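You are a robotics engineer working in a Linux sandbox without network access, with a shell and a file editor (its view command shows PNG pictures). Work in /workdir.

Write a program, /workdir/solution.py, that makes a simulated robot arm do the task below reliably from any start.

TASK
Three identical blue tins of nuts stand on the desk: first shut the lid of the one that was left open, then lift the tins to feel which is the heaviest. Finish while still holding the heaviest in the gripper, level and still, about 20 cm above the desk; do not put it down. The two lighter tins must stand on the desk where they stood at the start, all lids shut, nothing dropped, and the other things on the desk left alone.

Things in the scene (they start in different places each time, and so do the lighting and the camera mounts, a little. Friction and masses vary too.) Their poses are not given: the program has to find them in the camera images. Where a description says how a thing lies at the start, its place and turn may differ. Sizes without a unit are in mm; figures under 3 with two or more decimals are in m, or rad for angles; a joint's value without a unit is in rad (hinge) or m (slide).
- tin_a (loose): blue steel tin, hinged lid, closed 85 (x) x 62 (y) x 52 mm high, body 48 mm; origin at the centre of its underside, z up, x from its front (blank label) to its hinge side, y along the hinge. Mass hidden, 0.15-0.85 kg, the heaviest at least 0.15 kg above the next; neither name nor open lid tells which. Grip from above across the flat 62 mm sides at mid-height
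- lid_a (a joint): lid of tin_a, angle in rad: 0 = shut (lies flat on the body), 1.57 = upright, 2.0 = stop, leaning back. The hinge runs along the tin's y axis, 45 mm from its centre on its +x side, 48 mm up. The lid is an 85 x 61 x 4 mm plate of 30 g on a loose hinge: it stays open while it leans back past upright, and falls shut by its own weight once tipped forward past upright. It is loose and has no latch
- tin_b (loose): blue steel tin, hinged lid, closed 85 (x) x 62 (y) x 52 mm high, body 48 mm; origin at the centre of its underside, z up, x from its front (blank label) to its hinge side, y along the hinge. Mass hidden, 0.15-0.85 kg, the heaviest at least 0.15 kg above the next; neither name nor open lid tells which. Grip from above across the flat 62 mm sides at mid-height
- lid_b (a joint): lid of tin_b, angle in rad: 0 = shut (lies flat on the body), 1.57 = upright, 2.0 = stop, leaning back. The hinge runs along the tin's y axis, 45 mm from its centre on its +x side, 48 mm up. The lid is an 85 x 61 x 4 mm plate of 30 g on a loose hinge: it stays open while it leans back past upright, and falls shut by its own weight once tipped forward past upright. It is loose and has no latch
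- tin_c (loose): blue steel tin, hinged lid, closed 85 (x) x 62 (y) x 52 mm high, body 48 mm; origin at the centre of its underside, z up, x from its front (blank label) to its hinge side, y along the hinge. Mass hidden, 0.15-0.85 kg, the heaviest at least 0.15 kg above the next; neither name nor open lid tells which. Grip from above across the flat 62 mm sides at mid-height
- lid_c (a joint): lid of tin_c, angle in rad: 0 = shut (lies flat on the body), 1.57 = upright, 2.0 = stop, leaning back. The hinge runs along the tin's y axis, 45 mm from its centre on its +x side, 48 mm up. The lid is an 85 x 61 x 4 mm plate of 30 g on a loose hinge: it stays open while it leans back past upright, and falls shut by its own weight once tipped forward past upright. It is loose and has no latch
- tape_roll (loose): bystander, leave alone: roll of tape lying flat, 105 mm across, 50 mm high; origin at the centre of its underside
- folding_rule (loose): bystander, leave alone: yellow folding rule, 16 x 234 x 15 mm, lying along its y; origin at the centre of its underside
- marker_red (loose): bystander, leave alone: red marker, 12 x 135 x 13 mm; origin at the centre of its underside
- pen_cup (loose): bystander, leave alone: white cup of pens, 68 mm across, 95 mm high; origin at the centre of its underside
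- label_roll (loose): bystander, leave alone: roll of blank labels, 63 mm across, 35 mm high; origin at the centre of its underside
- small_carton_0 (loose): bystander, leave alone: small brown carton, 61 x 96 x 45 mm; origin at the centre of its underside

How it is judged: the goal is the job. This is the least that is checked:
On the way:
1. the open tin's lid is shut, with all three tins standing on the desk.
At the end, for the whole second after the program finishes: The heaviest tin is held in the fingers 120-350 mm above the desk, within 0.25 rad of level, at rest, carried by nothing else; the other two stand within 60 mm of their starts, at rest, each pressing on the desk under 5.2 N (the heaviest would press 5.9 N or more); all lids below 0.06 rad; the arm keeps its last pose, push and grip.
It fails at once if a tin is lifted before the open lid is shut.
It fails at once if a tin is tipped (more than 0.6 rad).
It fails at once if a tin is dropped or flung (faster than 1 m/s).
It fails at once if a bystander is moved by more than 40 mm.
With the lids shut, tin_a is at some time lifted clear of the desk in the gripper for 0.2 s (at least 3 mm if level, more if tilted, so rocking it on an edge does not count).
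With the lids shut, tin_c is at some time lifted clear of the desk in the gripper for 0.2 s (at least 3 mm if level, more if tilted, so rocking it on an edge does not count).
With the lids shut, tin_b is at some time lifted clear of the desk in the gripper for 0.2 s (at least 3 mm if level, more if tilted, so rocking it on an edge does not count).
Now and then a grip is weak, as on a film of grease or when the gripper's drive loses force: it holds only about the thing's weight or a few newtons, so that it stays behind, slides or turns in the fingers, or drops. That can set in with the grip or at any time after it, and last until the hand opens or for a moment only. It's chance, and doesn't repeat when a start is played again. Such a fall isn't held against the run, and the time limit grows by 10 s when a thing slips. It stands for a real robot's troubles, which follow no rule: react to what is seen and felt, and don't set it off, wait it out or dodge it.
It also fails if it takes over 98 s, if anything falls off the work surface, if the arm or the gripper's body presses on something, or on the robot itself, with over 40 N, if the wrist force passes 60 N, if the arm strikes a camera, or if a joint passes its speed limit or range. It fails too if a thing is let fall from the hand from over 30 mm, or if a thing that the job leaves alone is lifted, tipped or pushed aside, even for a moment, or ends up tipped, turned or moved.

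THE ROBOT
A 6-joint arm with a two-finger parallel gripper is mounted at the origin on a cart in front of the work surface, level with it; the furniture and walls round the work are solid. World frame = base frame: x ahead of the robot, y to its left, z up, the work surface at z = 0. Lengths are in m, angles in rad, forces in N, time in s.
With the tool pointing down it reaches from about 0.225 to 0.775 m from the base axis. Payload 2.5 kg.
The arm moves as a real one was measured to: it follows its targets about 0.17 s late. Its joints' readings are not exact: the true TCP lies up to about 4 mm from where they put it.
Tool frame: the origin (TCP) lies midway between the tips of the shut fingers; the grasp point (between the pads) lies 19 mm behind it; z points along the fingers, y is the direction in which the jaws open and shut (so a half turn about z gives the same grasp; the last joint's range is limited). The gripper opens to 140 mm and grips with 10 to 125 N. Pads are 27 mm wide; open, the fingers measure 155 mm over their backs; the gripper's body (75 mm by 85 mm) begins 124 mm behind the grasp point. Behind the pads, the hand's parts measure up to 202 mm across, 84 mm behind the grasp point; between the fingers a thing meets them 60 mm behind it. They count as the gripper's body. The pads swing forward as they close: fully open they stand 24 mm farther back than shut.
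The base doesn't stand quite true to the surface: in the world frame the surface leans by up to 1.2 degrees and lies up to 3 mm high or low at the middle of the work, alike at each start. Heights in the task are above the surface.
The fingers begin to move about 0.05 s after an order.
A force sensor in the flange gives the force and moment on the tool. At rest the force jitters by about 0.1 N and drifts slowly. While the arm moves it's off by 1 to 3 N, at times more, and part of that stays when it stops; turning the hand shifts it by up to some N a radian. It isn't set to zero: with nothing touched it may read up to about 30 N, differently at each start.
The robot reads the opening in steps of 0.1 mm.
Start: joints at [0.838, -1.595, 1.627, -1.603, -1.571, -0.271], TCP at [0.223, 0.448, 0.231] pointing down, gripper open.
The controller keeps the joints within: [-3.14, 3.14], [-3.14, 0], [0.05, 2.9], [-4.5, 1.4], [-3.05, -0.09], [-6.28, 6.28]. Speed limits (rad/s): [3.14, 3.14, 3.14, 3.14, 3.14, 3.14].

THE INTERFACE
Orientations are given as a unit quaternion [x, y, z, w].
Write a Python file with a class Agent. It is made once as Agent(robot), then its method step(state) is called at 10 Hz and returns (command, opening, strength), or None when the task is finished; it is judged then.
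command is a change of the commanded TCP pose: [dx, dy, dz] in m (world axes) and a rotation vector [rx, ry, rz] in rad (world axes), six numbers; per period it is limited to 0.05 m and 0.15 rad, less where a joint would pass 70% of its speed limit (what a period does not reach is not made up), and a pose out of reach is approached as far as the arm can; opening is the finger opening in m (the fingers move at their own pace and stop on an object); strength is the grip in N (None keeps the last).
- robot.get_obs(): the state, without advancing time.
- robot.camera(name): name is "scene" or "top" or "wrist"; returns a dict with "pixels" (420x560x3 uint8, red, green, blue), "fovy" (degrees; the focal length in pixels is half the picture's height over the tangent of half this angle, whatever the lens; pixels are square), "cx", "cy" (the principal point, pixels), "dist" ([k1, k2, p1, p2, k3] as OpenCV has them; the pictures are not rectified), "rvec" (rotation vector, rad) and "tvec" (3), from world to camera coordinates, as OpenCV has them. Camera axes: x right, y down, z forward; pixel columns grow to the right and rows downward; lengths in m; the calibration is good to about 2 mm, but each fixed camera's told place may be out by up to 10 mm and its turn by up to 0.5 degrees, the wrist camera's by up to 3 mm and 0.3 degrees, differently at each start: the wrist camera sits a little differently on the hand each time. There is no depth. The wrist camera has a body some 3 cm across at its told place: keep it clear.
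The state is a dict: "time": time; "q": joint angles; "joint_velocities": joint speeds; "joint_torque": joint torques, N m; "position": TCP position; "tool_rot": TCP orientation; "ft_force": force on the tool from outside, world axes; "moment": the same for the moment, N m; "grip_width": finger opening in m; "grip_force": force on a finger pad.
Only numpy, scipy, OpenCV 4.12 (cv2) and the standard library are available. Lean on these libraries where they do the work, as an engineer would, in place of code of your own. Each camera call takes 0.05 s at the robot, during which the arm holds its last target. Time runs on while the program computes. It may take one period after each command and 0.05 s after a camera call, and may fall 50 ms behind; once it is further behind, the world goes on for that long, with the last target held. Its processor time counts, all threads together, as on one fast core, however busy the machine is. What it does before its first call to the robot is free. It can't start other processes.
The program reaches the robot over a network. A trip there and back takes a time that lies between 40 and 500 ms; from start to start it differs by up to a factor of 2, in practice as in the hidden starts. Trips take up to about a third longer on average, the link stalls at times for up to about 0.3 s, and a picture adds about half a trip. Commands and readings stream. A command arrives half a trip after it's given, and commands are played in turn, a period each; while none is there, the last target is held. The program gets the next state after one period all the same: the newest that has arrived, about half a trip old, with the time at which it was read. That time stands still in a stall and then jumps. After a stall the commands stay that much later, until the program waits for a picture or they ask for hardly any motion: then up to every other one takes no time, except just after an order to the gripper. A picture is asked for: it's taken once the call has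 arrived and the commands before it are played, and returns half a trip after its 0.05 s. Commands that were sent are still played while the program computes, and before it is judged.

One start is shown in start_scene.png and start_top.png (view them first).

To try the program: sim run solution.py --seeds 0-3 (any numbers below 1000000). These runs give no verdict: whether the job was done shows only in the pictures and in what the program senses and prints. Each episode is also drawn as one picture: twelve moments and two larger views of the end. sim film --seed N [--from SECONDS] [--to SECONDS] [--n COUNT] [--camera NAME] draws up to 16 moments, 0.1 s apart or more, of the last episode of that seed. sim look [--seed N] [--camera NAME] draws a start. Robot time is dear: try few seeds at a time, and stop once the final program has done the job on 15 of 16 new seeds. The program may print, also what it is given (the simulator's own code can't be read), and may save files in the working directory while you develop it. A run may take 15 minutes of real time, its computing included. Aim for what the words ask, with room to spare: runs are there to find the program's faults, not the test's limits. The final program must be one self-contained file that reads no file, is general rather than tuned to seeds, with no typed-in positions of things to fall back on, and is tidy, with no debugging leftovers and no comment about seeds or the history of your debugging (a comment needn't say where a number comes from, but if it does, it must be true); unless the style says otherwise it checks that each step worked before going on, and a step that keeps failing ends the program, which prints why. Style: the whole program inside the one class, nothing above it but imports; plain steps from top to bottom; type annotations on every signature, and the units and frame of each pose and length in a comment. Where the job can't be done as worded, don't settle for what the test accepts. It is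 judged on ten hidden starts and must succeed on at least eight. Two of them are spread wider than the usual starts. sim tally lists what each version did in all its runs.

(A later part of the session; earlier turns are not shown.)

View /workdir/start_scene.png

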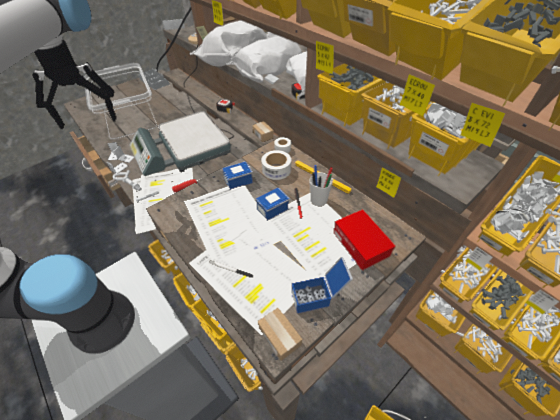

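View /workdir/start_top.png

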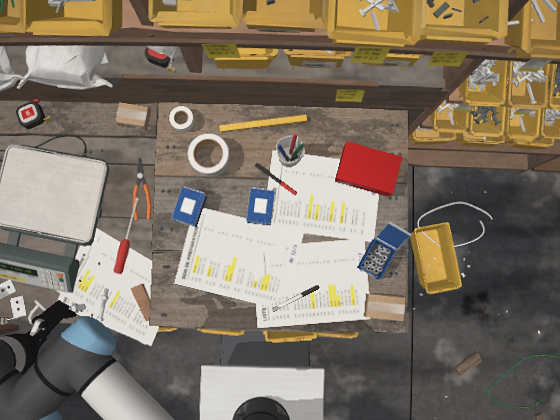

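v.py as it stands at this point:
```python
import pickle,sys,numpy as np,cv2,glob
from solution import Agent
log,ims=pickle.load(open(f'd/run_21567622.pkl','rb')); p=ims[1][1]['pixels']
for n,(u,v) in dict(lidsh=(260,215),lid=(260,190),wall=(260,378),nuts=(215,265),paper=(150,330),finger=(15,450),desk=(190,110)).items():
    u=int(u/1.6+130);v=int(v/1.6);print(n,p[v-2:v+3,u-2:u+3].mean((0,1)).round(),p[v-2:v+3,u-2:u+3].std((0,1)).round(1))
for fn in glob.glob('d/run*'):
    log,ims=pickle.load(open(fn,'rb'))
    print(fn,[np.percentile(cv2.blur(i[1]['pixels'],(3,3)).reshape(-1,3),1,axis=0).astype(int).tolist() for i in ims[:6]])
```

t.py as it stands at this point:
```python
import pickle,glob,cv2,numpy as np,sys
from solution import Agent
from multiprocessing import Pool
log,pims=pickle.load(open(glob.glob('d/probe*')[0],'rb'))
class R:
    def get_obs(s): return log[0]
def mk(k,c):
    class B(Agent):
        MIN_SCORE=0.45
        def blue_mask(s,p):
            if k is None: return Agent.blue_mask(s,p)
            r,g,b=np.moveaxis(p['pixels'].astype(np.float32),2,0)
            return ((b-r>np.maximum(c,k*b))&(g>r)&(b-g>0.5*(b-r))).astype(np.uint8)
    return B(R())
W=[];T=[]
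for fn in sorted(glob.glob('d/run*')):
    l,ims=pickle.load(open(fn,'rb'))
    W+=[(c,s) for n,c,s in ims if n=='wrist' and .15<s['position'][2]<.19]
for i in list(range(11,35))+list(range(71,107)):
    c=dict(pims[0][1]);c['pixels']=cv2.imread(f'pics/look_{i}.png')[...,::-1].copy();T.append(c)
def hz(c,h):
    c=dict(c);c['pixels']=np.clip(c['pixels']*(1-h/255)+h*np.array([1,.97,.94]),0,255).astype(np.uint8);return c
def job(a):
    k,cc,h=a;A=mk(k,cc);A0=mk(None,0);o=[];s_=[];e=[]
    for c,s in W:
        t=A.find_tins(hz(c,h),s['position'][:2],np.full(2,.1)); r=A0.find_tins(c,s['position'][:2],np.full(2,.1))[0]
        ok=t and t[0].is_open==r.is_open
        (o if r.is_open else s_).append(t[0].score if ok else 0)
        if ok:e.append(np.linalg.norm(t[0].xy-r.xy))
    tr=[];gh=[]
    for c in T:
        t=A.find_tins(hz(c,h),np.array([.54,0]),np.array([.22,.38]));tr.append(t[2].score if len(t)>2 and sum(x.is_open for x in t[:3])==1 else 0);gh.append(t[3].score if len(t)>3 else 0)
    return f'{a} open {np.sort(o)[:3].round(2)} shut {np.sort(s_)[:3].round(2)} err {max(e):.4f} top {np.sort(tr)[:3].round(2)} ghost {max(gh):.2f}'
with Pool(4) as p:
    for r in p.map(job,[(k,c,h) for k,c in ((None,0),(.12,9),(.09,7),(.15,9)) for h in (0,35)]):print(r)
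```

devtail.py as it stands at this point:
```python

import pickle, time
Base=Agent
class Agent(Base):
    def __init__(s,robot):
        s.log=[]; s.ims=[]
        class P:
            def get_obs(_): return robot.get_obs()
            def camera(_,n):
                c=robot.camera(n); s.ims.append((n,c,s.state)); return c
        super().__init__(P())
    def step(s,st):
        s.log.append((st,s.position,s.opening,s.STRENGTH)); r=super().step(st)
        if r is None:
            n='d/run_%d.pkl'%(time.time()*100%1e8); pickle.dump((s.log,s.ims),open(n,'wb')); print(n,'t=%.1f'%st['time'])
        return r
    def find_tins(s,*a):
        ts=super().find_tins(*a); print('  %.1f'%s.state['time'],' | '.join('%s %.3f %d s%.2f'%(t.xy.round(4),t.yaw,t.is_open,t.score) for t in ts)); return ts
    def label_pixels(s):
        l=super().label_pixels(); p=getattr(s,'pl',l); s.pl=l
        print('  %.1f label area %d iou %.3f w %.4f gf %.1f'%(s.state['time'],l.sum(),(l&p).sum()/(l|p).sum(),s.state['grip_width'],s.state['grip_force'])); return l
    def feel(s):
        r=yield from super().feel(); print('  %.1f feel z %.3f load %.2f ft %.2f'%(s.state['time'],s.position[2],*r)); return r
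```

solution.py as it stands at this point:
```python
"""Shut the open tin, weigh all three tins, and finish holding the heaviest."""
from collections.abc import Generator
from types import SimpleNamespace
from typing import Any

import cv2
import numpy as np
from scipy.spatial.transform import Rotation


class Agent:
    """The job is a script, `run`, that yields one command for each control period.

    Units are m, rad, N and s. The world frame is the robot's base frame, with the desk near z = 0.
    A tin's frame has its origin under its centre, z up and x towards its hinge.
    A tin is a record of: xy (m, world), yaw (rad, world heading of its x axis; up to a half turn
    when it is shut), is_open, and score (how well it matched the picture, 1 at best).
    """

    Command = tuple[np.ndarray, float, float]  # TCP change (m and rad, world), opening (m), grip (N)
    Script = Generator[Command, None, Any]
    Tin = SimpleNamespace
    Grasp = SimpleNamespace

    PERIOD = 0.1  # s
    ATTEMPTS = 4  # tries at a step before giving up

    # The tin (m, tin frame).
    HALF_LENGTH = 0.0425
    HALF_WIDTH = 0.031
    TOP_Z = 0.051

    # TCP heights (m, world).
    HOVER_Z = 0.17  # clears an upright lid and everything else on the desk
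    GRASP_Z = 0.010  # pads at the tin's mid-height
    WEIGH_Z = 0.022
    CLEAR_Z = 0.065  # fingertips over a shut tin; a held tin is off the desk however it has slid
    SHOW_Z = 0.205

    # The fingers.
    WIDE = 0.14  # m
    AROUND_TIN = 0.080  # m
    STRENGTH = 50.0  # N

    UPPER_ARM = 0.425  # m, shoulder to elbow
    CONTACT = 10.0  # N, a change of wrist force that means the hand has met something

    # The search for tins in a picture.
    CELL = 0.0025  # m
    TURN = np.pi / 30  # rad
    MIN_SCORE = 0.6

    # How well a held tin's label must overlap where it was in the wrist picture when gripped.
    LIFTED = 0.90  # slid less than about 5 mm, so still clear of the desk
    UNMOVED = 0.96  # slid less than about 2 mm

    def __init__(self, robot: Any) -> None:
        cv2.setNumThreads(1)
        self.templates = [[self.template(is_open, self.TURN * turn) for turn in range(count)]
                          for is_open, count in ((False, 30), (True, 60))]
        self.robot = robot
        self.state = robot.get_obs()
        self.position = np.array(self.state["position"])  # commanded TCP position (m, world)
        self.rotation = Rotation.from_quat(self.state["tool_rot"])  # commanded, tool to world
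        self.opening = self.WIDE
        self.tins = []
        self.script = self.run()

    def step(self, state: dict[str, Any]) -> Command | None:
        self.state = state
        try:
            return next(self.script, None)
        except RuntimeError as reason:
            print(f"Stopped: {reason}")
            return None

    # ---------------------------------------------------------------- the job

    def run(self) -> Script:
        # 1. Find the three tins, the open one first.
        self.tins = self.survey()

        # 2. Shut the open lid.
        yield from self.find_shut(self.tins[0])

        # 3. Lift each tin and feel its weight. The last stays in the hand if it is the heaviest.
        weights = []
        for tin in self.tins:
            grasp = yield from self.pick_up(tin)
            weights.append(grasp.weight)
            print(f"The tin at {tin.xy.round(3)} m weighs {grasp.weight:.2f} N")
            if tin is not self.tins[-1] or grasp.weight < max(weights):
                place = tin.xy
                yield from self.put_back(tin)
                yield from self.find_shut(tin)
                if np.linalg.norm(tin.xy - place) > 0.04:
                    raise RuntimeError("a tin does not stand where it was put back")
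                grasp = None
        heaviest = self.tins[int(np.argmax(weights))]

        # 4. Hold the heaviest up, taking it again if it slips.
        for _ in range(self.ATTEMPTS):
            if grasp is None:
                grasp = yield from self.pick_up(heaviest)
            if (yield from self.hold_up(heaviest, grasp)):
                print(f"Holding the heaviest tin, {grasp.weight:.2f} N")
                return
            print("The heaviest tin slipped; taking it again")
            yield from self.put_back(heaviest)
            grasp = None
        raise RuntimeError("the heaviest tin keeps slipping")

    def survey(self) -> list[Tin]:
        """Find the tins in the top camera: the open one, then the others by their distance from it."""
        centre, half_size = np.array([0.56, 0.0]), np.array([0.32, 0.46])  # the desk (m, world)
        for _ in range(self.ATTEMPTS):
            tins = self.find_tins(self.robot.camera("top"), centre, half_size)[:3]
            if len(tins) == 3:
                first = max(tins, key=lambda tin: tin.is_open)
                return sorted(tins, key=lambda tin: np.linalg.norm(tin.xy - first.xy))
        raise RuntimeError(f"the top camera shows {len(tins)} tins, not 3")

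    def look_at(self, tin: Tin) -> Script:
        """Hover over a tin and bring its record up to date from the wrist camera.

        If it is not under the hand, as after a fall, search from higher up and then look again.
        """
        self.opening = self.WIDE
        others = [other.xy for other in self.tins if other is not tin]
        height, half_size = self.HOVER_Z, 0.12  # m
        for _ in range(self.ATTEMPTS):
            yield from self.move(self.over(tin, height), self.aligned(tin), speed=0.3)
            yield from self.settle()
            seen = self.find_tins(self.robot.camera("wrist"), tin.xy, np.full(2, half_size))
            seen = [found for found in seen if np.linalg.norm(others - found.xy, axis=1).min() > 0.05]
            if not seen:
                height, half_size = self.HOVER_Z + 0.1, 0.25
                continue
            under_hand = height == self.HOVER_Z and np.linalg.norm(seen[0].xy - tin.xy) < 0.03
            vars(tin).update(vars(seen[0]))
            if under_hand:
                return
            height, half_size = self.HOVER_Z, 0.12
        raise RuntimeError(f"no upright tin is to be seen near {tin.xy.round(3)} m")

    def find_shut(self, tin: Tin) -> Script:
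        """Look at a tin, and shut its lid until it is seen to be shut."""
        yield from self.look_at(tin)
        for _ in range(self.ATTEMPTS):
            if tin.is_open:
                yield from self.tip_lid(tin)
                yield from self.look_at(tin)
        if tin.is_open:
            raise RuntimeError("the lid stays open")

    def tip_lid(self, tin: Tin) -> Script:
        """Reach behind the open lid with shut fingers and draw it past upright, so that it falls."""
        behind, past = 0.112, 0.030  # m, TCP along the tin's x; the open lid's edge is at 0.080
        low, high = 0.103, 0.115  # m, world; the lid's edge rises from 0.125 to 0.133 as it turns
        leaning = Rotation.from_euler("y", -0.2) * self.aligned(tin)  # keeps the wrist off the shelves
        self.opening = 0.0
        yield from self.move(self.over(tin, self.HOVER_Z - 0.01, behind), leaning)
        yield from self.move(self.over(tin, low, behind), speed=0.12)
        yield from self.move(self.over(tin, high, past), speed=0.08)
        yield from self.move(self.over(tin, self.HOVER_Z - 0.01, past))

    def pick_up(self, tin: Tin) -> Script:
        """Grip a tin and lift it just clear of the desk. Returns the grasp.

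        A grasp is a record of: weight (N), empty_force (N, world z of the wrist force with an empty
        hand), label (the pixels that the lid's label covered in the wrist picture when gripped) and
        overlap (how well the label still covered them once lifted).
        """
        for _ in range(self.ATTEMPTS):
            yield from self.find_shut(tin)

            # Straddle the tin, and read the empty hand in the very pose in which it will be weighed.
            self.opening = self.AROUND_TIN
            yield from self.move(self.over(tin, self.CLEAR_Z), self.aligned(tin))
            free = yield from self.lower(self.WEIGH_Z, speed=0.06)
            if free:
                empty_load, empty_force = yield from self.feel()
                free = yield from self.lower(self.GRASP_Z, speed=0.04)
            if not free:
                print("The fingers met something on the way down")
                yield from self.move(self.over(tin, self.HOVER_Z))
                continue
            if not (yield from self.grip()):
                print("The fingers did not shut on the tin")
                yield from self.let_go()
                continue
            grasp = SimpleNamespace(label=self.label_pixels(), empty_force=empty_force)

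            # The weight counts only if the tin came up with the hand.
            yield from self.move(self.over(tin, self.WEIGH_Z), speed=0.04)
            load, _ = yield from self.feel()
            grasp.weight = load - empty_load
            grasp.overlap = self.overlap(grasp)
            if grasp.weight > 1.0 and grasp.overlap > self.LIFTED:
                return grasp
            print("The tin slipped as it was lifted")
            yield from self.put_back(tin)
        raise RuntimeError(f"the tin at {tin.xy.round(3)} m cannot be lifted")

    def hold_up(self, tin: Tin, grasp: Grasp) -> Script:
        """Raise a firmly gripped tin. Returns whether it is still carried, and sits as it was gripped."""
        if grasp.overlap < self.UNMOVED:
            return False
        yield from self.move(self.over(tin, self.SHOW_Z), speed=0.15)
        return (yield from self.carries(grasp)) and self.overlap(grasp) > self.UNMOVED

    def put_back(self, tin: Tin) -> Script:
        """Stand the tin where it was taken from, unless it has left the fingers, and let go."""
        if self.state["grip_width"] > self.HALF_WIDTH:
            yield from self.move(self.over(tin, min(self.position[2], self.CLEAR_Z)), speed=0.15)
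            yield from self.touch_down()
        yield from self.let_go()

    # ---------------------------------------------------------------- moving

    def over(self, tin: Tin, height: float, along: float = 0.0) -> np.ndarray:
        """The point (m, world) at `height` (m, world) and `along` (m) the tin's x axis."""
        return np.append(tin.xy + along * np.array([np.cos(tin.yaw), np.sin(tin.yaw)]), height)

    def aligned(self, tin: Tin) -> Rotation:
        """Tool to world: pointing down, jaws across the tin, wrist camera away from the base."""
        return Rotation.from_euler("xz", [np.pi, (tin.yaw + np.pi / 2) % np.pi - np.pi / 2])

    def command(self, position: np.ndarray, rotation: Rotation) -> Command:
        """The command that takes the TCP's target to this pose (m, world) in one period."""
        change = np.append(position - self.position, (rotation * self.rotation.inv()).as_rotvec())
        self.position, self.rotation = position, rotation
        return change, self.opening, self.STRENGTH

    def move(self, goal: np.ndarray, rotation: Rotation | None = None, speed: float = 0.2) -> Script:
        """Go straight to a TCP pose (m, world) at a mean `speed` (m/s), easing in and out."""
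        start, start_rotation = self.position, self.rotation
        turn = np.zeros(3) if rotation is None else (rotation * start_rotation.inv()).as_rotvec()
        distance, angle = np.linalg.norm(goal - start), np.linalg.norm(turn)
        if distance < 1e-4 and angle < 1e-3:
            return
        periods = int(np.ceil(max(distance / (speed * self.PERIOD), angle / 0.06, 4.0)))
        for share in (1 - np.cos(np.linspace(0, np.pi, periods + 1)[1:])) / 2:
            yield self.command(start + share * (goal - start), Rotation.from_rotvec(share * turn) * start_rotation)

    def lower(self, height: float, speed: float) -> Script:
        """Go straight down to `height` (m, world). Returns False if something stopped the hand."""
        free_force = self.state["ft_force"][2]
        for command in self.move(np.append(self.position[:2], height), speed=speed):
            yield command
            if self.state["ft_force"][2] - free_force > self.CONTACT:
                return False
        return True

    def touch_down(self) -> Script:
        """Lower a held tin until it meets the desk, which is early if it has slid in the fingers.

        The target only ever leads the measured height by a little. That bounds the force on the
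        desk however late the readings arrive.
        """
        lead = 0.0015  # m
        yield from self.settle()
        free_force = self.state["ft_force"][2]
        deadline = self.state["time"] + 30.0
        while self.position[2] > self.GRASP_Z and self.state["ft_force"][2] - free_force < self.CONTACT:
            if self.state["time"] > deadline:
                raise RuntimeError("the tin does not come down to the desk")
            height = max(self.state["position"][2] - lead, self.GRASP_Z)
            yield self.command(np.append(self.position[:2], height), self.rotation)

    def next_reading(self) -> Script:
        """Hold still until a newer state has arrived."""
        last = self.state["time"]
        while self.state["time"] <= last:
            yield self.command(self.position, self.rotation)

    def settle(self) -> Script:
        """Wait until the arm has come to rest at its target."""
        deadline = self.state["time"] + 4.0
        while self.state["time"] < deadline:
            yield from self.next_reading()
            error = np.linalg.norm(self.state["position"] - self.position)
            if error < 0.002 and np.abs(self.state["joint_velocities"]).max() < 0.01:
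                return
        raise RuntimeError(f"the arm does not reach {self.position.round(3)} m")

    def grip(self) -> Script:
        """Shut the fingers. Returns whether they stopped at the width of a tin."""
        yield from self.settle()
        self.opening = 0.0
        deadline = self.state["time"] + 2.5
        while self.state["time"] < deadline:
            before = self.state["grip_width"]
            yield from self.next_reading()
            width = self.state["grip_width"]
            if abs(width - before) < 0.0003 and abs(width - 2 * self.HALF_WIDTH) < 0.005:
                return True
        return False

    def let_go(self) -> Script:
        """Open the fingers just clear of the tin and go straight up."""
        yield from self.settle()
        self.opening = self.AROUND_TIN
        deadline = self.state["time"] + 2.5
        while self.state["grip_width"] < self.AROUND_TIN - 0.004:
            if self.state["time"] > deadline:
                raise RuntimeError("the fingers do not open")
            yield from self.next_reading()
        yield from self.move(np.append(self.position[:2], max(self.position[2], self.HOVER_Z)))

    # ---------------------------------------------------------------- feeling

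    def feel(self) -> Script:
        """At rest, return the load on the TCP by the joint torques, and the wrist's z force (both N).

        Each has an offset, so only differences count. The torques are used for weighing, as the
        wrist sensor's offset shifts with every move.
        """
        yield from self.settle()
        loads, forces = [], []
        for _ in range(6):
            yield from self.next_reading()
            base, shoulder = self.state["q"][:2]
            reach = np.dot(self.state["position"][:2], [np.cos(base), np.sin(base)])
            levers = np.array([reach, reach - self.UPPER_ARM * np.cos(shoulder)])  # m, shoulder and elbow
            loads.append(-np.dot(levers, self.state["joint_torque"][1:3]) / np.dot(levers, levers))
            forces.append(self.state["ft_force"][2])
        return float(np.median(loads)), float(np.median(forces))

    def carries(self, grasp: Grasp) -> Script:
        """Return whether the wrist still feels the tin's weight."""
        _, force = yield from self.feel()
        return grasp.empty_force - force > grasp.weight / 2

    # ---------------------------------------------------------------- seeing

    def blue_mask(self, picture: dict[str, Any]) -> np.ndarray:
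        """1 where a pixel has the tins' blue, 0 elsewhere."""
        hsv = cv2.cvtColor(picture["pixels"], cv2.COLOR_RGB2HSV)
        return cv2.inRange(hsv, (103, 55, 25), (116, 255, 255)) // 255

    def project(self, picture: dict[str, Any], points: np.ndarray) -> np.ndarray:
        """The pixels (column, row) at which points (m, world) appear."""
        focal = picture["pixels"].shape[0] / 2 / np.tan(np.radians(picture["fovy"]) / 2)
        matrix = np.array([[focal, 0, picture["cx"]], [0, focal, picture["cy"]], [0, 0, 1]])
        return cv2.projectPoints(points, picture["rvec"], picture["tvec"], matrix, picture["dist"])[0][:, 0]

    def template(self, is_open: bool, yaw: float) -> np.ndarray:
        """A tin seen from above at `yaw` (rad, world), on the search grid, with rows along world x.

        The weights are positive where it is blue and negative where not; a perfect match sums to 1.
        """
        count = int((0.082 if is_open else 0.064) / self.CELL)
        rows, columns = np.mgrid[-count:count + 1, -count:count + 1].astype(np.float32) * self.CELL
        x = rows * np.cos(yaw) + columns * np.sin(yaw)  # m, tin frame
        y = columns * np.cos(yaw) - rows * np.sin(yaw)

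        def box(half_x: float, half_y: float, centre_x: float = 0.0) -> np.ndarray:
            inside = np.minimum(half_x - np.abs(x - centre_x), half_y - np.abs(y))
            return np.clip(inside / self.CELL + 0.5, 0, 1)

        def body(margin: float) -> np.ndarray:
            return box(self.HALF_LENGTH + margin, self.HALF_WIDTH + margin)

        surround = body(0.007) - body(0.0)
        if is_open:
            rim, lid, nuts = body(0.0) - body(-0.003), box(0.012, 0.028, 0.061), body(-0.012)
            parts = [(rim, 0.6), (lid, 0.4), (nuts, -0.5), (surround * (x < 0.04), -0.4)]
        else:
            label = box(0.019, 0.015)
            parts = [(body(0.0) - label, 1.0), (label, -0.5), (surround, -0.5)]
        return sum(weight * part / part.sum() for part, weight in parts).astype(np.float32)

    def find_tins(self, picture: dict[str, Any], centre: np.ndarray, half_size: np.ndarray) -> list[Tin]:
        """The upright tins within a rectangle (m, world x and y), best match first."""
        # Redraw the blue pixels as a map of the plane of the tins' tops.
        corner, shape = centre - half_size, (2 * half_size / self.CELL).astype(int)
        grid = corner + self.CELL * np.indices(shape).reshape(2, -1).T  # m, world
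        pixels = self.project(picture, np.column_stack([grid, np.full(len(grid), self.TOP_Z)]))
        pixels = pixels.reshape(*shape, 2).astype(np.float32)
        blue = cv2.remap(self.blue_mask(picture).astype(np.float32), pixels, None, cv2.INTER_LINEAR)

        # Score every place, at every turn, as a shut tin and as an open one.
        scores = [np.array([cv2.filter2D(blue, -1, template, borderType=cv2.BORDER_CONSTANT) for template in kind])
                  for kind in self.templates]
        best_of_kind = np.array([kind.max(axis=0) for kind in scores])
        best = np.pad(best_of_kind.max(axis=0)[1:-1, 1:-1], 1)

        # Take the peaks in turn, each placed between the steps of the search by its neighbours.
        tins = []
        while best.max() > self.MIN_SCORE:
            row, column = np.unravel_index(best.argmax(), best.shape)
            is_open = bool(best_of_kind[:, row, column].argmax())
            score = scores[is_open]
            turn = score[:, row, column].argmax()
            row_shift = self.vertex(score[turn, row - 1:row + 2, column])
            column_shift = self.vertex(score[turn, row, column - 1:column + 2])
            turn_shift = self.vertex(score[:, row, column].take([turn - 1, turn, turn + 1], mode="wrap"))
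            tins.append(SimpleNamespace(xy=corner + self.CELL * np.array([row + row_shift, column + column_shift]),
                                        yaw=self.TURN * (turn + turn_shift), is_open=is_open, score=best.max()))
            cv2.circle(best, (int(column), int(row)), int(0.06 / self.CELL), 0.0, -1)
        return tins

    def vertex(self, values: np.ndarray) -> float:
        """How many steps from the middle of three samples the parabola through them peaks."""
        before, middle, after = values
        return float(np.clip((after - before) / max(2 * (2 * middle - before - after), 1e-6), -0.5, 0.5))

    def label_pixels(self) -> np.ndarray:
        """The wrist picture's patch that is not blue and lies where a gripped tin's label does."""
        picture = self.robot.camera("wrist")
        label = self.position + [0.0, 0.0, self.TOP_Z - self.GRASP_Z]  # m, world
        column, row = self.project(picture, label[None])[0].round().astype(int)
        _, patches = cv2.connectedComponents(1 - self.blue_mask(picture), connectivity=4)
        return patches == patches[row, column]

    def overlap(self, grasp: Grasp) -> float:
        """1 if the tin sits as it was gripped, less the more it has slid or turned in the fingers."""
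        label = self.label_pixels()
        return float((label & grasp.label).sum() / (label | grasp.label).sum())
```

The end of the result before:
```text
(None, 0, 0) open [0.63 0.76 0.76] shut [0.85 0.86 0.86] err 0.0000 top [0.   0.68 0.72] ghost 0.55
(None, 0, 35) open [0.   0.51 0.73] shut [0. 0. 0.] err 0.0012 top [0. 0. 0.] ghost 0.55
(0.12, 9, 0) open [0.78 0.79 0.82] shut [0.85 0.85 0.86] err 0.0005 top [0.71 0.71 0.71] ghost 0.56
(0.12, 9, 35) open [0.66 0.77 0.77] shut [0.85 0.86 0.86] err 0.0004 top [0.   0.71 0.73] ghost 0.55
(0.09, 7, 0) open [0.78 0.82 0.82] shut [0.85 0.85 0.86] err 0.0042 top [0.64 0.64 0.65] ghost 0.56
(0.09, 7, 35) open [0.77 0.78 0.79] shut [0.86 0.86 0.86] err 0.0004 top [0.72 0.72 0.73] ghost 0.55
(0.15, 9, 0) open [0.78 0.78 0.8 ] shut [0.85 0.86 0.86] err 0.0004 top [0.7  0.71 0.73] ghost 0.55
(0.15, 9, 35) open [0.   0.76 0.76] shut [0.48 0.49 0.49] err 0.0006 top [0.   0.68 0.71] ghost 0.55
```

```bash
cd /workdir; python3 - <<'E'
s=open('solution.py').read()
i=s.index('        """1 where a pixel'); j=s.index("    def project")
s=s[:i]+'''        """1 where a pixel has the tins' blue, 0 elsewhere. Colour differences survive lens glare."""
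        red, green, blue = cv2.split(picture["pixels"].astype(np.float32))
        coloured = blue - red > np.maximum(8.0, 0.11 * blue)
        return (coloured & (green > red) & (blue - green > green - red)).astype(np.uint8)

'''+s[j:]
s=s.replace('"""Shut the open tin, weigh all three tins, and finish holding the heaviest."""\n','')
s=s.replace('''    """The job is a script, `run`, that yields one command for each control period.

''','''    """Shuts the open tin, weighs all three tins, and finishes holding the heaviest.

    The job is a script, `run`, that yields one command for each control period.
''')
s=s.replace("[[self.template(is_open, self.TURN * turn) for turn in range(count)]\n                          for is_open, count in ((False, 30), (True, 60))]","[[self.template(is_open, self.TURN * turn) for turn in range(count)]\n                          for is_open, count in ((False, 30), (True, 60))]  # a half turn, a full turn")
s=s.replace("self.opening = self.WIDE\n        self.tins","self.opening = self.WIDE  # commanded (m)\n        self.tins")
open('solution.py','w').write(s)
E
cat solution.py; awk 'length>120' solution.py
```

```text
from collections.abc import Generator
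from types import SimpleNamespace
from typing import Any

import cv2
import numpy as np
from scipy.spatial.transform import Rotation


class Agent:
    """Shuts the open tin, weighs all three tins, and finishes holding the heaviest.

    The job is a script, `run`, that yields one command for each control period.
    Units are m, rad, N and s. The world frame is the robot's base frame, with the desk near z = 0.
    A tin's frame has its origin under its centre, z up and x towards its hinge.
    A tin is a record of: xy (m, world), yaw (rad, world heading of its x axis; up to a half turn
    when it is shut), is_open, and score (how well it matched the picture, 1 at best).
    """

    Command = tuple[np.ndarray, float, float]  # TCP change (m and rad, world), opening (m), grip (N)
    Script = Generator[Command, None, Any]
    Tin = SimpleNamespace
    Grasp = SimpleNamespace

    PERIOD = 0.1  # s
    ATTEMPTS = 4  # tries at a step before giving up

    # The tin (m, tin frame).
    HALF_LENGTH = 0.0425
    HALF_WIDTH = 0.031
    TOP_Z = 0.051

    # TCP heights (m, world).
    HOVER_Z = 0.17  # clears an upright lid and everything else on the desk
    GRASP_Z = 0.010  # pads at the tin's mid-height
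    WEIGH_Z = 0.022
    CLEAR_Z = 0.065  # fingertips over a shut tin; a held tin is off the desk however it has slid
    SHOW_Z = 0.205

    # The fingers.
    WIDE = 0.14  # m
    AROUND_TIN = 0.080  # m
    STRENGTH = 50.0  # N

    UPPER_ARM = 0.425  # m, shoulder to elbow
    CONTACT = 10.0  # N, a change of wrist force that means the hand has met something

    # The search for tins in a picture.
    CELL = 0.0025  # m
    TURN = np.pi / 30  # rad
    MIN_SCORE = 0.6

    # How well a held tin's label must overlap where it was in the wrist picture when gripped.
    LIFTED = 0.90  # slid less than about 5 mm, so still clear of the desk
    UNMOVED = 0.96  # slid less than about 2 mm

    def __init__(self, robot: Any) -> None:
        cv2.setNumThreads(1)
        self.templates = [[self.template(is_open, self.TURN * turn) for turn in range(count)]
                          for is_open, count in ((False, 30), (True, 60))]  # a half turn, a full turn
        self.robot = robot
        self.state = robot.get_obs()
        self.position = np.array(self.state["position"])  # commanded TCP position (m, world)
        self.rotation = Rotation.from_quat(self.state["tool_rot"])  # commanded, tool to world
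        self.opening = self.WIDE  # commanded (m)
        self.tins = []
        self.script = self.run()

    def step(self, state: dict[str, Any]) -> Command | None:
        self.state = state
        try:
            return next(self.script, None)
        except RuntimeError as reason:
            print(f"Stopped: {reason}")
            return None

    # ---------------------------------------------------------------- the job

    def run(self) -> Script:
        # 1. Find the three tins, the open one first.
        self.tins = self.survey()

        # 2. Shut the open lid.
        yield from self.find_shut(self.tins[0])

        # 3. Lift each tin and feel its weight. The last stays in the hand if it is the heaviest.
        weights = []
        for tin in self.tins:
            grasp = yield from self.pick_up(tin)
            weights.append(grasp.weight)
            print(f"The tin at {tin.xy.round(3)} m weighs {grasp.weight:.2f} N")
            if tin is not self.tins[-1] or grasp.weight < max(weights):
                place = tin.xy
                yield from self.put_back(tin)
                yield from self.find_shut(tin)
                if np.linalg.norm(tin.xy - place) > 0.04:
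                    raise RuntimeError("a tin does not stand where it was put back")
                grasp = None
        heaviest = self.tins[int(np.argmax(weights))]

        # 4. Hold the heaviest up, taking it again if it slips.
        for _ in range(self.ATTEMPTS):
            if grasp is None:
                grasp = yield from self.pick_up(heaviest)
            if (yield from self.hold_up(heaviest, grasp)):
                print(f"Holding the heaviest tin, {grasp.weight:.2f} N")
                return
            print("The heaviest tin slipped; taking it again")
            yield from self.put_back(heaviest)
            grasp = None
        raise RuntimeError("the heaviest tin keeps slipping")

    def survey(self) -> list[Tin]:
        """Find the tins in the top camera: the open one, then the others by their distance from it."""
        centre, half_size = np.array([0.56, 0.0]), np.array([0.32, 0.46])  # the desk (m, world)
        for _ in range(self.ATTEMPTS):
            tins = self.find_tins(self.robot.camera("top"), centre, half_size)[:3]
            if len(tins) == 3:
                first = max(tins, key=lambda tin: tin.is_open)
                return sorted(tins, key=lambda tin: np.linalg.norm(tin.xy - first.xy))
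        raise RuntimeError(f"the top camera shows {len(tins)} tins, not 3")

    def look_at(self, tin: Tin) -> Script:
        """Hover over a tin and bring its record up to date from the wrist camera.

        If it is not under the hand, as after a fall, search from higher up and then look again.
        """
        self.opening = self.WIDE
        others = [other.xy for other in self.tins if other is not tin]
        height, half_size = self.HOVER_Z, 0.12  # m
        for _ in range(self.ATTEMPTS):
            yield from self.move(self.over(tin, height), self.aligned(tin), speed=0.3)
            yield from self.settle()
            seen = self.find_tins(self.robot.camera("wrist"), tin.xy, np.full(2, half_size))
            seen = [found for found in seen if np.linalg.norm(others - found.xy, axis=1).min() > 0.05]
            if not seen:
                height, half_size = self.HOVER_Z + 0.1, 0.25
                continue
            under_hand = height == self.HOVER_Z and np.linalg.norm(seen[0].xy - tin.xy) < 0.03
            vars(tin).update(vars(seen[0]))
            if under_hand:
                return
            height, half_size = self.HOVER_Z, 0.12
        raise RuntimeError(f"no upright tin is to be seen near {tin.xy.round(3)} m")

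    def find_shut(self, tin: Tin) -> Script:
        """Look at a tin, and shut its lid until it is seen to be shut."""
        yield from self.look_at(tin)
        for _ in range(self.ATTEMPTS):
            if tin.is_open:
                yield from self.tip_lid(tin)
                yield from self.look_at(tin)
        if tin.is_open:
            raise RuntimeError("the lid stays open")

    def tip_lid(self, tin: Tin) -> Script:
        """Reach behind the open lid with shut fingers and draw it past upright, so that it falls."""
        behind, past = 0.112, 0.030  # m, TCP along the tin's x; the open lid's edge is at 0.080
        low, high = 0.103, 0.115  # m, world; the lid's edge rises from 0.125 to 0.133 as it turns
        leaning = Rotation.from_euler("y", -0.2) * self.aligned(tin)  # keeps the wrist off the shelves
        self.opening = 0.0
        yield from self.move(self.over(tin, self.HOVER_Z - 0.01, behind), leaning)
        yield from self.move(self.over(tin, low, behind), speed=0.12)
        yield from self.move(self.over(tin, high, past), speed=0.08)
        yield from self.move(self.over(tin, self.HOVER_Z - 0.01, past))

    def pick_up(self, tin: Tin) -> Script:
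        """Grip a tin and lift it just clear of the desk. Returns the grasp.

        A grasp is a record of: weight (N), empty_force (N, world z of the wrist force with an empty
        hand), label (the pixels that the lid's label covered in the wrist picture when gripped) and
        overlap (how well the label still covered them once lifted).
        """
        for _ in range(self.ATTEMPTS):
            yield from self.find_shut(tin)

            # Straddle the tin, and read the empty hand in the very pose in which it will be weighed.
            self.opening = self.AROUND_TIN
            yield from self.move(self.over(tin, self.CLEAR_Z), self.aligned(tin))
            free = yield from self.lower(self.WEIGH_Z, speed=0.06)
            if free:
                empty_load, empty_force = yield from self.feel()
                free = yield from self.lower(self.GRASP_Z, speed=0.04)
            if not free:
                print("The fingers met something on the way down")
                yield from self.move(self.over(tin, self.HOVER_Z))
                continue
            if not (yield from self.grip()):
                print("The fingers did not shut on the tin")
                yield from self.let_go()
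                continue
            grasp = SimpleNamespace(label=self.label_pixels(), empty_force=empty_force)

            # The weight counts only if the tin came up with the hand.
            yield from self.move(self.over(tin, self.WEIGH_Z), speed=0.04)
            load, _ = yield from self.feel()
            grasp.weight = load - empty_load
            grasp.overlap = self.overlap(grasp)
            if grasp.weight > 1.0 and grasp.overlap > self.LIFTED:
                return grasp
            print("The tin slipped as it was lifted")
            yield from self.put_back(tin)
        raise RuntimeError(f"the tin at {tin.xy.round(3)} m cannot be lifted")

    def hold_up(self, tin: Tin, grasp: Grasp) -> Script:
        """Raise a firmly gripped tin. Returns whether it is still carried, and sits as it was gripped."""
        if grasp.overlap < self.UNMOVED:
            return False
        yield from self.move(self.over(tin, self.SHOW_Z), speed=0.15)
        return (yield from self.carries(grasp)) and self.overlap(grasp) > self.UNMOVED

    def put_back(self, tin: Tin) -> Script:
        """Stand the tin where it was taken from, unless it has left the fingers, and let go."""
        if self.state["grip_width"] > self.HALF_WIDTH:
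            yield from self.move(self.over(tin, min(self.position[2], self.CLEAR_Z)), speed=0.15)
            yield from self.touch_down()
        yield from self.let_go()

    # ---------------------------------------------------------------- moving

    def over(self, tin: Tin, height: float, along: float = 0.0) -> np.ndarray:
        """The point (m, world) at `height` (m, world) and `along` (m) the tin's x axis."""
        return np.append(tin.xy + along * np.array([np.cos(tin.yaw), np.sin(tin.yaw)]), height)

    def aligned(self, tin: Tin) -> Rotation:
        """Tool to world: pointing down, jaws across the tin, wrist camera away from the base."""
        return Rotation.from_euler("xz", [np.pi, (tin.yaw + np.pi / 2) % np.pi - np.pi / 2])

    def command(self, position: np.ndarray, rotation: Rotation) -> Command:
        """The command that takes the TCP's target to this pose (m, world) in one period."""
        change = np.append(position - self.position, (rotation * self.rotation.inv()).as_rotvec())
        self.position, self.rotation = position, rotation
        return change, self.opening, self.STRENGTH

    def move(self, goal: np.ndarray, rotation: Rotation | None = None, speed: float = 0.2) -> Script:
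        """Go straight to a TCP pose (m, world) at a mean `speed` (m/s), easing in and out."""
        start, start_rotation = self.position, self.rotation
        turn = np.zeros(3) if rotation is None else (rotation * start_rotation.inv()).as_rotvec()
        distance, angle = np.linalg.norm(goal - start), np.linalg.norm(turn)
        if distance < 1e-4 and angle < 1e-3:
            return
        periods = int(np.ceil(max(distance / (speed * self.PERIOD), angle / 0.06, 4.0)))
        for share in (1 - np.cos(np.linspace(0, np.pi, periods + 1)[1:])) / 2:
            yield self.command(start + share * (goal - start), Rotation.from_rotvec(share * turn) * start_rotation)

    def lower(self, height: float, speed: float) -> Script:
        """Go straight down to `height` (m, world). Returns False if something stopped the hand."""
        free_force = self.state["ft_force"][2]
        for command in self.move(np.append(self.position[:2], height), speed=speed):
            yield command
            if self.state["ft_force"][2] - free_force > self.CONTACT:
                return False
        return True

    def touch_down(self) -> Script:
        """Lower a held tin until it meets the desk, which is early if it has slid in the fingers.

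        The target only ever leads the measured height by a little. That bounds the force on the
        desk however late the readings arrive.
        """
        lead = 0.0015  # m
        yield from self.settle()
        free_force = self.state["ft_force"][2]
        deadline = self.state["time"] + 30.0
        while self.position[2] > self.GRASP_Z and self.state["ft_force"][2] - free_force < self.CONTACT:
            if self.state["time"] > deadline:
                raise RuntimeError("the tin does not come down to the desk")
            height = max(self.state["position"][2] - lead, self.GRASP_Z)
            yield self.command(np.append(self.position[:2], height), self.rotation)

    def next_reading(self) -> Script:
        """Hold still until a newer state has arrived."""
        last = self.state["time"]
        while self.state["time"] <= last:
            yield self.command(self.position, self.rotation)

    def settle(self) -> Script:
        """Wait until the arm has come to rest at its target."""
        deadline = self.state["time"] + 4.0
        while self.state["time"] < deadline:
            yield from self.next_reading()
            error = np.linalg.norm(self.state["position"] - self.position)
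            if error < 0.002 and np.abs(self.state["joint_velocities"]).max() < 0.01:
                return
        raise RuntimeError(f"the arm does not reach {self.position.round(3)} m")

    def grip(self) -> Script:
        """Shut the fingers. Returns whether they stopped at the width of a tin."""
        yield from self.settle()
        self.opening = 0.0
        deadline = self.state["time"] + 2.5
        while self.state["time"] < deadline:
            before = self.state["grip_width"]
            yield from self.next_reading()
            width = self.state["grip_width"]
            if abs(width - before) < 0.0003 and abs(width - 2 * self.HALF_WIDTH) < 0.005:
                return True
        return False

    def let_go(self) -> Script:
        """Open the fingers just clear of the tin and go straight up."""
        yield from self.settle()
        self.opening = self.AROUND_TIN
        deadline = self.state["time"] + 2.5
        while self.state["grip_width"] < self.AROUND_TIN - 0.004:
            if self.state["time"] > deadline:
                raise RuntimeError("the fingers do not open")
            yield from self.next_reading()
        yield from self.move(np.append(self.position[:2], max(self.position[2], self.HOVER_Z)))

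    # ---------------------------------------------------------------- feeling

    def feel(self) -> Script:
        """At rest, return the load on the TCP by the joint torques, and the wrist's z force (both N).

        Each has an offset, so only differences count. The torques are used for weighing, as the
        wrist sensor's offset shifts with every move.
        """
        yield from self.settle()
        loads, forces = [], []
        for _ in range(6):
            yield from self.next_reading()
            base, shoulder = self.state["q"][:2]
            reach = np.dot(self.state["position"][:2], [np.cos(base), np.sin(base)])
            levers = np.array([reach, reach - self.UPPER_ARM * np.cos(shoulder)])  # m, shoulder and elbow
            loads.append(-np.dot(levers, self.state["joint_torque"][1:3]) / np.dot(levers, levers))
            forces.append(self.state["ft_force"][2])
        return float(np.median(loads)), float(np.median(forces))

    def carries(self, grasp: Grasp) -> Script:
        """Return whether the wrist still feels the tin's weight."""
        _, force = yield from self.feel()
        return grasp.empty_force - force > grasp.weight / 2

    # ---------------------------------------------------------------- seeing

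    def blue_mask(self, picture: dict[str, Any]) -> np.ndarray:
        """1 where a pixel has the tins' blue, 0 elsewhere. Colour differences survive lens glare."""
        red, green, blue = cv2.split(picture["pixels"].astype(np.float32))
        coloured = blue - red > np.maximum(8.0, 0.11 * blue)
        return (coloured & (green > red) & (blue - green > green - red)).astype(np.uint8)

    def project(self, picture: dict[str, Any], points: np.ndarray) -> np.ndarray:
        """The pixels (column, row) at which points (m, world) appear."""
        focal = picture["pixels"].shape[0] / 2 / np.tan(np.radians(picture["fovy"]) / 2)
        matrix = np.array([[focal, 0, picture["cx"]], [0, focal, picture["cy"]], [0, 0, 1]])
        return cv2.projectPoints(points, picture["rvec"], picture["tvec"], matrix, picture["dist"])[0][:, 0]

    def template(self, is_open: bool, yaw: float) -> np.ndarray:
        """A tin seen from above at `yaw` (rad, world), on the search grid, with rows along world x.

        The weights are positive where it is blue and negative where not; a perfect match sums to 1.
        """
        count = int((0.082 if is_open else 0.064) / self.CELL)
        rows, columns = np.mgrid[-count:count + 1, -count:count + 1].astype(np.float32) * self.CELL
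        x = rows * np.cos(yaw) + columns * np.sin(yaw)  # m, tin frame
        y = columns * np.cos(yaw) - rows * np.sin(yaw)

        def box(half_x: float, half_y: float, centre_x: float = 0.0) -> np.ndarray:
            inside = np.minimum(half_x - np.abs(x - centre_x), half_y - np.abs(y))
            return np.clip(inside / self.CELL + 0.5, 0, 1)

        def body(margin: float) -> np.ndarray:
            return box(self.HALF_LENGTH + margin, self.HALF_WIDTH + margin)

        surround = body(0.007) - body(0.0)
        if is_open:
            rim, lid, nuts = body(0.0) - body(-0.003), box(0.012, 0.028, 0.061), body(-0.012)
            parts = [(rim, 0.6), (lid, 0.4), (nuts, -0.5), (surround * (x < 0.04), -0.4)]
        else:
            label = box(0.019, 0.015)
            parts = [(body(0.0) - label, 1.0), (label, -0.5), (surround, -0.5)]
        return sum(weight * part / part.sum() for part, weight in parts).astype(np.float32)

    def find_tins(self, picture: dict[str, Any], centre: np.ndarray, half_size: np.ndarray) -> list[Tin]:
        """The upright tins within a rectangle (m, world x and y), best match first."""
        # Redraw the blue pixels as a map of the plane of the tins' tops.
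        corner, shape = centre - half_size, (2 * half_size / self.CELL).astype(int)
        grid = corner + self.CELL * np.indices(shape).reshape(2, -1).T  # m, world
        pixels = self.project(picture, np.column_stack([grid, np.full(len(grid), self.TOP_Z)]))
        pixels = pixels.reshape(*shape, 2).astype(np.float32)
        blue = cv2.remap(self.blue_mask(picture).astype(np.float32), pixels, None, cv2.INTER_LINEAR)

        # Score every place, at every turn, as a shut tin and as an open one.
        scores = [np.array([cv2.filter2D(blue, -1, template, borderType=cv2.BORDER_CONSTANT) for template in kind])
                  for kind in self.templates]
        best_of_kind = np.array([kind.max(axis=0) for kind in scores])
        best = np.pad(best_of_kind.max(axis=0)[1:-1, 1:-1], 1)

        # Take the peaks in turn, each placed between the steps of the search by its neighbours.
        tins = []
        while best.max() > self.MIN_SCORE:
            row, column = np.unravel_index(best.argmax(), best.shape)
            is_open = bool(best_of_kind[:, row, column].argmax())
            score = scores[is_open]
            turn = score[:, row, column].argmax()
            row_shift = self.vertex(score[turn, row - 1:row + 2, column])
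            column_shift = self.vertex(score[turn, row, column - 1:column + 2])
            turn_shift = self.vertex(score[:, row, column].take([turn - 1, turn, turn + 1], mode="wrap"))
            tins.append(SimpleNamespace(xy=corner + self.CELL * np.array([row + row_shift, column + column_shift]),
                                        yaw=self.TURN * (turn + turn_shift), is_open=is_open, score=best.max()))
            cv2.circle(best, (int(column), int(row)), int(0.06 / self.CELL), 0.0, -1)
        return tins

    def vertex(self, values: np.ndarray) -> float:
        """How many steps from the middle of three samples the parabola through them peaks."""
        before, middle, after = values
        return float(np.clip((after - before) / max(2 * (2 * middle - before - after), 1e-6), -0.5, 0.5))

    def label_pixels(self) -> np.ndarray:
        """The wrist picture's patch that is not blue and lies where a gripped tin's label does."""
        picture = self.robot.camera("wrist")
        label = self.position + [0.0, 0.0, self.TOP_Z - self.GRASP_Z]  # m, world
        column, row = self.project(picture, label[None])[0].round().astype(int)
        _, patches = cv2.connectedComponents(1 - self.blue_mask(picture), connectivity=4)
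        return patches == patches[row, column]

    def overlap(self, grasp: Grasp) -> float:
        """1 if the tin sits as it was gripped, less the more it has slid or turned in the fingers."""
        label = self.label_pixels()
        return float((label & grasp.label).sum() / (label | grasp.label).sum())
```

```bash
cd /workdir; python3 - <<'E'
s=open('solution.py').read()
def rep(a,b):
    global s
    assert a in s,a
    s=s.replace(a,b)
rep("""            if len(tins) == 3:
                first = max(tins, key=lambda tin: tin.is_open)
                return sorted(tins, key=lambda tin: np.linalg.norm(tin.xy - first.xy))
        raise RuntimeError(f"the top camera shows {len(tins)} tins, not 3")""","""            opened = [tin for tin in tins if tin.is_open]
            if len(tins) == 3 and len(opened) == 1:
                return sorted(tins, key=lambda tin: np.linalg.norm(tin.xy - opened[0].xy))
        raise RuntimeError(f"the top camera shows {len(tins)} tins, {len(opened)} of them open")""")
rep("is_open, and score (how well it matched the picture, 1 at best).","and is_open.")
rep("when it is shut), and","when it is shut) and")
rep(", score=best.max()))","))")
open('solution.py','w').write(s)
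E
sed -i "s/ s%.2f'%(t.xy.round(4),t.yaw,t.is_open,t.score)/'%(t.xy.round(4),t.yaw,t.is_open)/" devtail.py
for s in $(seq 76 139); do sim look --seed $s --camera top; done >/dev/null
cat > t.py <<'E'
import pickle,glob,cv2,numpy as np
from solution import Agent
log,pims=pickle.load(open(glob.glob('d/probe*')[0],'rb'))
class R:
    def get_obs(s): return log[0]
A=Agent(R());out=[]
for i in list(range(11,35))+list(range(71,171)):
    c=dict(pims[0][1]);im=cv2.imread(f'pics/look_{i}.png');c['pixels']=im[...,::-1].copy()
    t=A.find_tins(c,np.array([.56,0]),np.array([.32,.46]))
    o=[x for x in t if x.is_open]
    if len(t)!=3 or len(o)!=1: print('BAD',i,t);continue
    p=A.project(c,A.over(o[0],.11,.112)[None])[0]
    g=cv2.inRange(cv2.cvtColor(im,cv2.COLOR_BGR2HSV),(60,70,40),(85,255,255));g[:70]=0;g[220:]=0;g[:,:200]=0;g[:,400:]=0
    q=np.median(np.argwhere(g),0)[::-1]+[-9,3]
    cv2.circle(im,tuple(p.astype(int)),6,(255,0,255),1)
    out.append((np.linalg.norm(p-q)*2.4,i,o[0].xy,im[70:300,150:430],min(np.linalg.norm(a.xy-b.xy) for a in t for b in t if a is not b)))
out.sort(key=lambda a:a[0]);print(len(out),[(round(a[0]),a[1]) for a in out[:8]],max(a[2][0] for a in out),min(a[4] for a in out))
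cv2.imwrite('m.png',cv2.resize(np.hstack([a[3] for a in out[:3]]),None,fx=2,fy=2))
E
python3 t.py
```

View /workdir/m.png

```text
BAD 109 [namespace(xy=array([0.47600239, 0.01804243]), yaw=np.float64(0.22249799841243414), is_open=False), namespace(xy=array([ 0.41286561, -0.21763367]), yaw=np.float64(2.7833075376680205), is_open=False)]
123 [(87, 170), (88, 108), (93, 21), (93, 143), (96, 131), (100, 137), (102, 88), (104, 77)] 0.6173735744319857 0.09786187752923337
```

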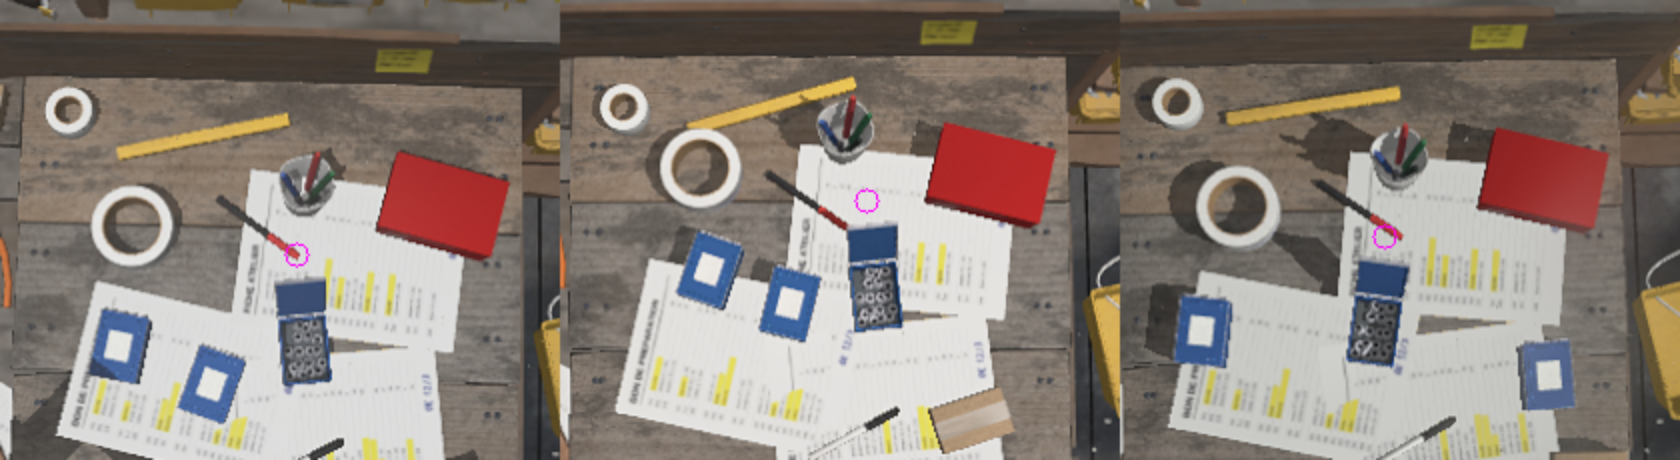

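```bash
cd /workdir; cat > v.py <<'E'
import pickle,glob,cv2,numpy as np
from solution import Agent
log,pims=pickle.load(open(glob.glob('d/probe*')[0],'rb'))
class R:
    def get_obs(s): return log[0]
A=Agent(R())
c=dict(pims[0][1]);im=cv2.imread('pics/look_109.png');c['pixels']=im[...,::-1].copy()
for m in (.58,.56,.5):
    A.MIN_SCORE=m;print(A.find_tins(c,np.array([.56,0]),np.array([.32,.46])))
cv2.imwrite('m.png',cv2.resize(np.hstack([im[120:330,130:420],cv2.cvtColor(A.blue_mask(c)*255,8)[120:330,130:420]]),None,fx=3,fy=3,interpolation=0))
E
python3 v.py
```

View /workdir/m.png

```text
[namespace(xy=array([0.47600239, 0.01804243]), yaw=np.float64(0.22249799841243414), is_open=False), namespace(xy=array([ 0.41286561, -0.21763367]), yaw=np.float64(2.7833075376680205), is_open=False)]
[namespace(xy=array([0.47600239, 0.01804243]), yaw=np.float64(0.22249799841243414), is_open=False), namespace(xy=array([ 0.41286561, -0.21763367]), yaw=np.float64(2.7833075376680205), is_open=False)]
[namespace(xy=array([0.47600239, 0.01804243]), yaw=np.float64(0.22249799841243414), is_open=False), namespace(xy=array([ 0.41286561, -0.21763367]), yaw=np.float64(2.7833075376680205), is_open=False), namespace(xy=array([0.5262692 , 0.27540966]), yaw=np.float64(4.465632310280636), is_open=True), namespace(xy=array([0.44948095, 0.23129579]), yaw=np.float64(5.939564638128983), is_open=True), namespace(xy=array([0.64255868, 0.19714851]), yaw=np.float64(3.1459525009564597), is_open=True), namespace(xy=array([0.57112243, 0.13300794]), yaw=np.float64(1.5732018868666053), is_open=True), namespace(xy=array([0.4920259 , 0.14513049]), yaw=np.float64(1.2470454347579758), is_open=True), namespace(xy=array([0.59255455, 0.25934662]), yaw=np.float64(4.489180856569444), is_open=True)]
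```

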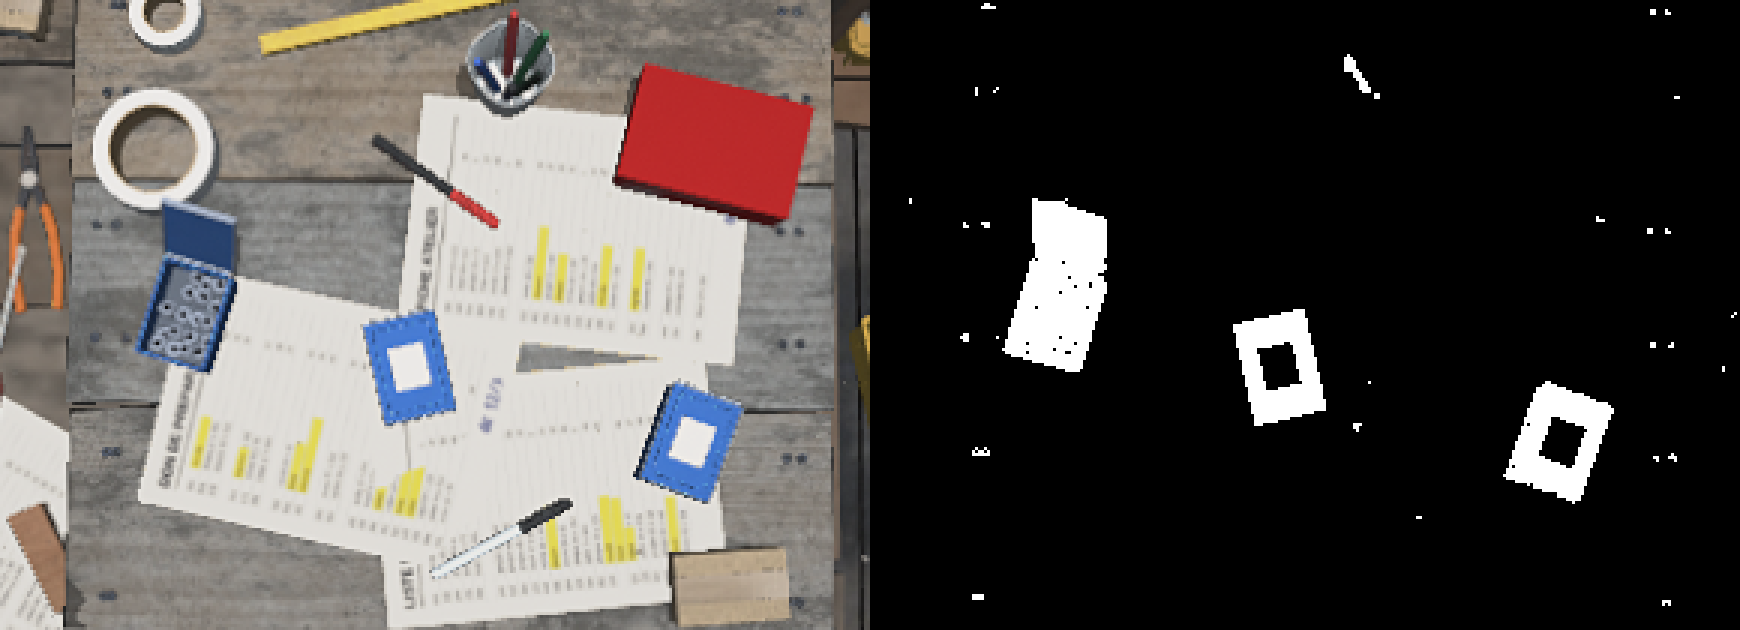

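```bash
cd /workdir; python3 - <<'E'
s=open('solution.py').read()
def rep(a,b):
    global s
    assert a in s,a
    s=s.replace(a,b)
rep("    MIN_SCORE = 0.6\n","    MIN_SCORE = 0.6\n    SATURATIONS = (0.11, 0.25, 0.38)  # tried in turn: glare pales the paint, and bare steel can look blue\n")
rep("""        for _ in range(self.ATTEMPTS):
            tins = self.find_tins(self.robot.camera("top"), centre, half_size)[:3]""","""        for saturation in self.SATURATIONS:
            tins = self.find_tins(self.robot.camera("top"), saturation, centre, half_size)[:3]""")
rep("""            seen = self.find_tins(self.robot.camera("wrist"), tin.xy, np.full(2, half_size))
            seen = [found for found in seen if np.linalg.norm(others - found.xy, axis=1).min() > 0.05]
""","""            picture = self.robot.camera("wrist")
            for saturation in self.SATURATIONS:
                seen = self.find_tins(picture, saturation, tin.xy, np.full(2, half_size))
                seen = [found for found in seen if np.linalg.norm(others - found.xy, axis=1).min() > 0.05]
                if seen:
                    break
""")
rep("def blue_mask(self, picture: dict[str, Any])","def blue_mask(self, picture: dict[str, Any], saturation: float)")
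rep("1 where a pixel has the tins' blue, 0 elsewhere. Colour differences survive lens glare.","1 where a pixel has the tins' blue with at least this saturation (0 to 1), 0 elsewhere.")
rep("0.11 * blue","saturation * blue")
rep("def find_tins(self, picture: dict[str, Any], centre: np.ndarray, half_size: np.ndarray) -> list[Tin]:","def find_tins(self, picture: dict[str, Any], saturation: float,\n                  centre: np.ndarray, half_size: np.ndarray) -> list[Tin]:")
rep("self.blue_mask(picture).astype","self.blue_mask(picture, saturation).astype")
rep("1 - self.blue_mask(picture)","1 - self.blue_mask(picture, self.SATURATIONS[0])")
open('solution.py','w').write(s)
E
cat solution.py devtail.py > dev.py; sim run dev.py --seeds 78 | grep -v feel
```

```text
seed 78: ran (41.29 s, 0.97 s of it while the program computed)
  peaks (forces smoothed over 0.04 s; joint_speed as a share of its limit): {'wrist_N': 11.27, 'joint_speed': 0.46}
  printed:
      0.0 [4.879e-01 1.000e-04] 0.231 0 | [ 0.427  -0.2378] 2.790 0
      0.0 [ 4.876e-01 -1.000e-04] 0.231 0 | [0.5294 0.1905] 6.040 1 | [ 0.4268 -0.2383] 2.794 0
      3.9 
      3.9 [0.5138 0.1947] 6.001 1
      7.8 [0.5133 0.1945] 2.859 0
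      8.5 [0.5132 0.1944] 2.857 0
      12.4 label area 3874 iou 1.000 w 0.0606 gf 53.6
      13.9 label area 3860 iou 0.996 w 0.0606 gf 52.7
    The tin at [0.513 0.194] m weighs 4.20 N
      18.2 [0.513  0.1926] 2.857 0
      19.9 [4.719e-01 3.000e-04] 0.233 0
      23.7 label area 3772 iou 0.972 w 0.0606 gf 51.8
      25.3 label area 3769 iou 0.997 w 0.0606 gf 51.3
    The tin at [0.472 0.   ] m weighs 2.03 N
      30.0 [ 0.4724 -0.0018] 0.232 0
      31.7 [ 0.412  -0.2357] 2.803 0
      35.5 label area 3725 iou 0.988 w 0.0605 gf 53.2
      37.1 label area 3723 iou 0.992 w 0.0605 gf 52.3
    The tin at [ 0.412 -0.236] m weighs 6.64 N
      39.7 label area 3719 iou 0.994 w 0.0605 gf 52.3
    Holding the heaviest tin, 6.64 N
    d/run_21675600.pkl t=39.7
seed 78 drawn, picture: /workdir/pics/film_17_78.png
1 run
```

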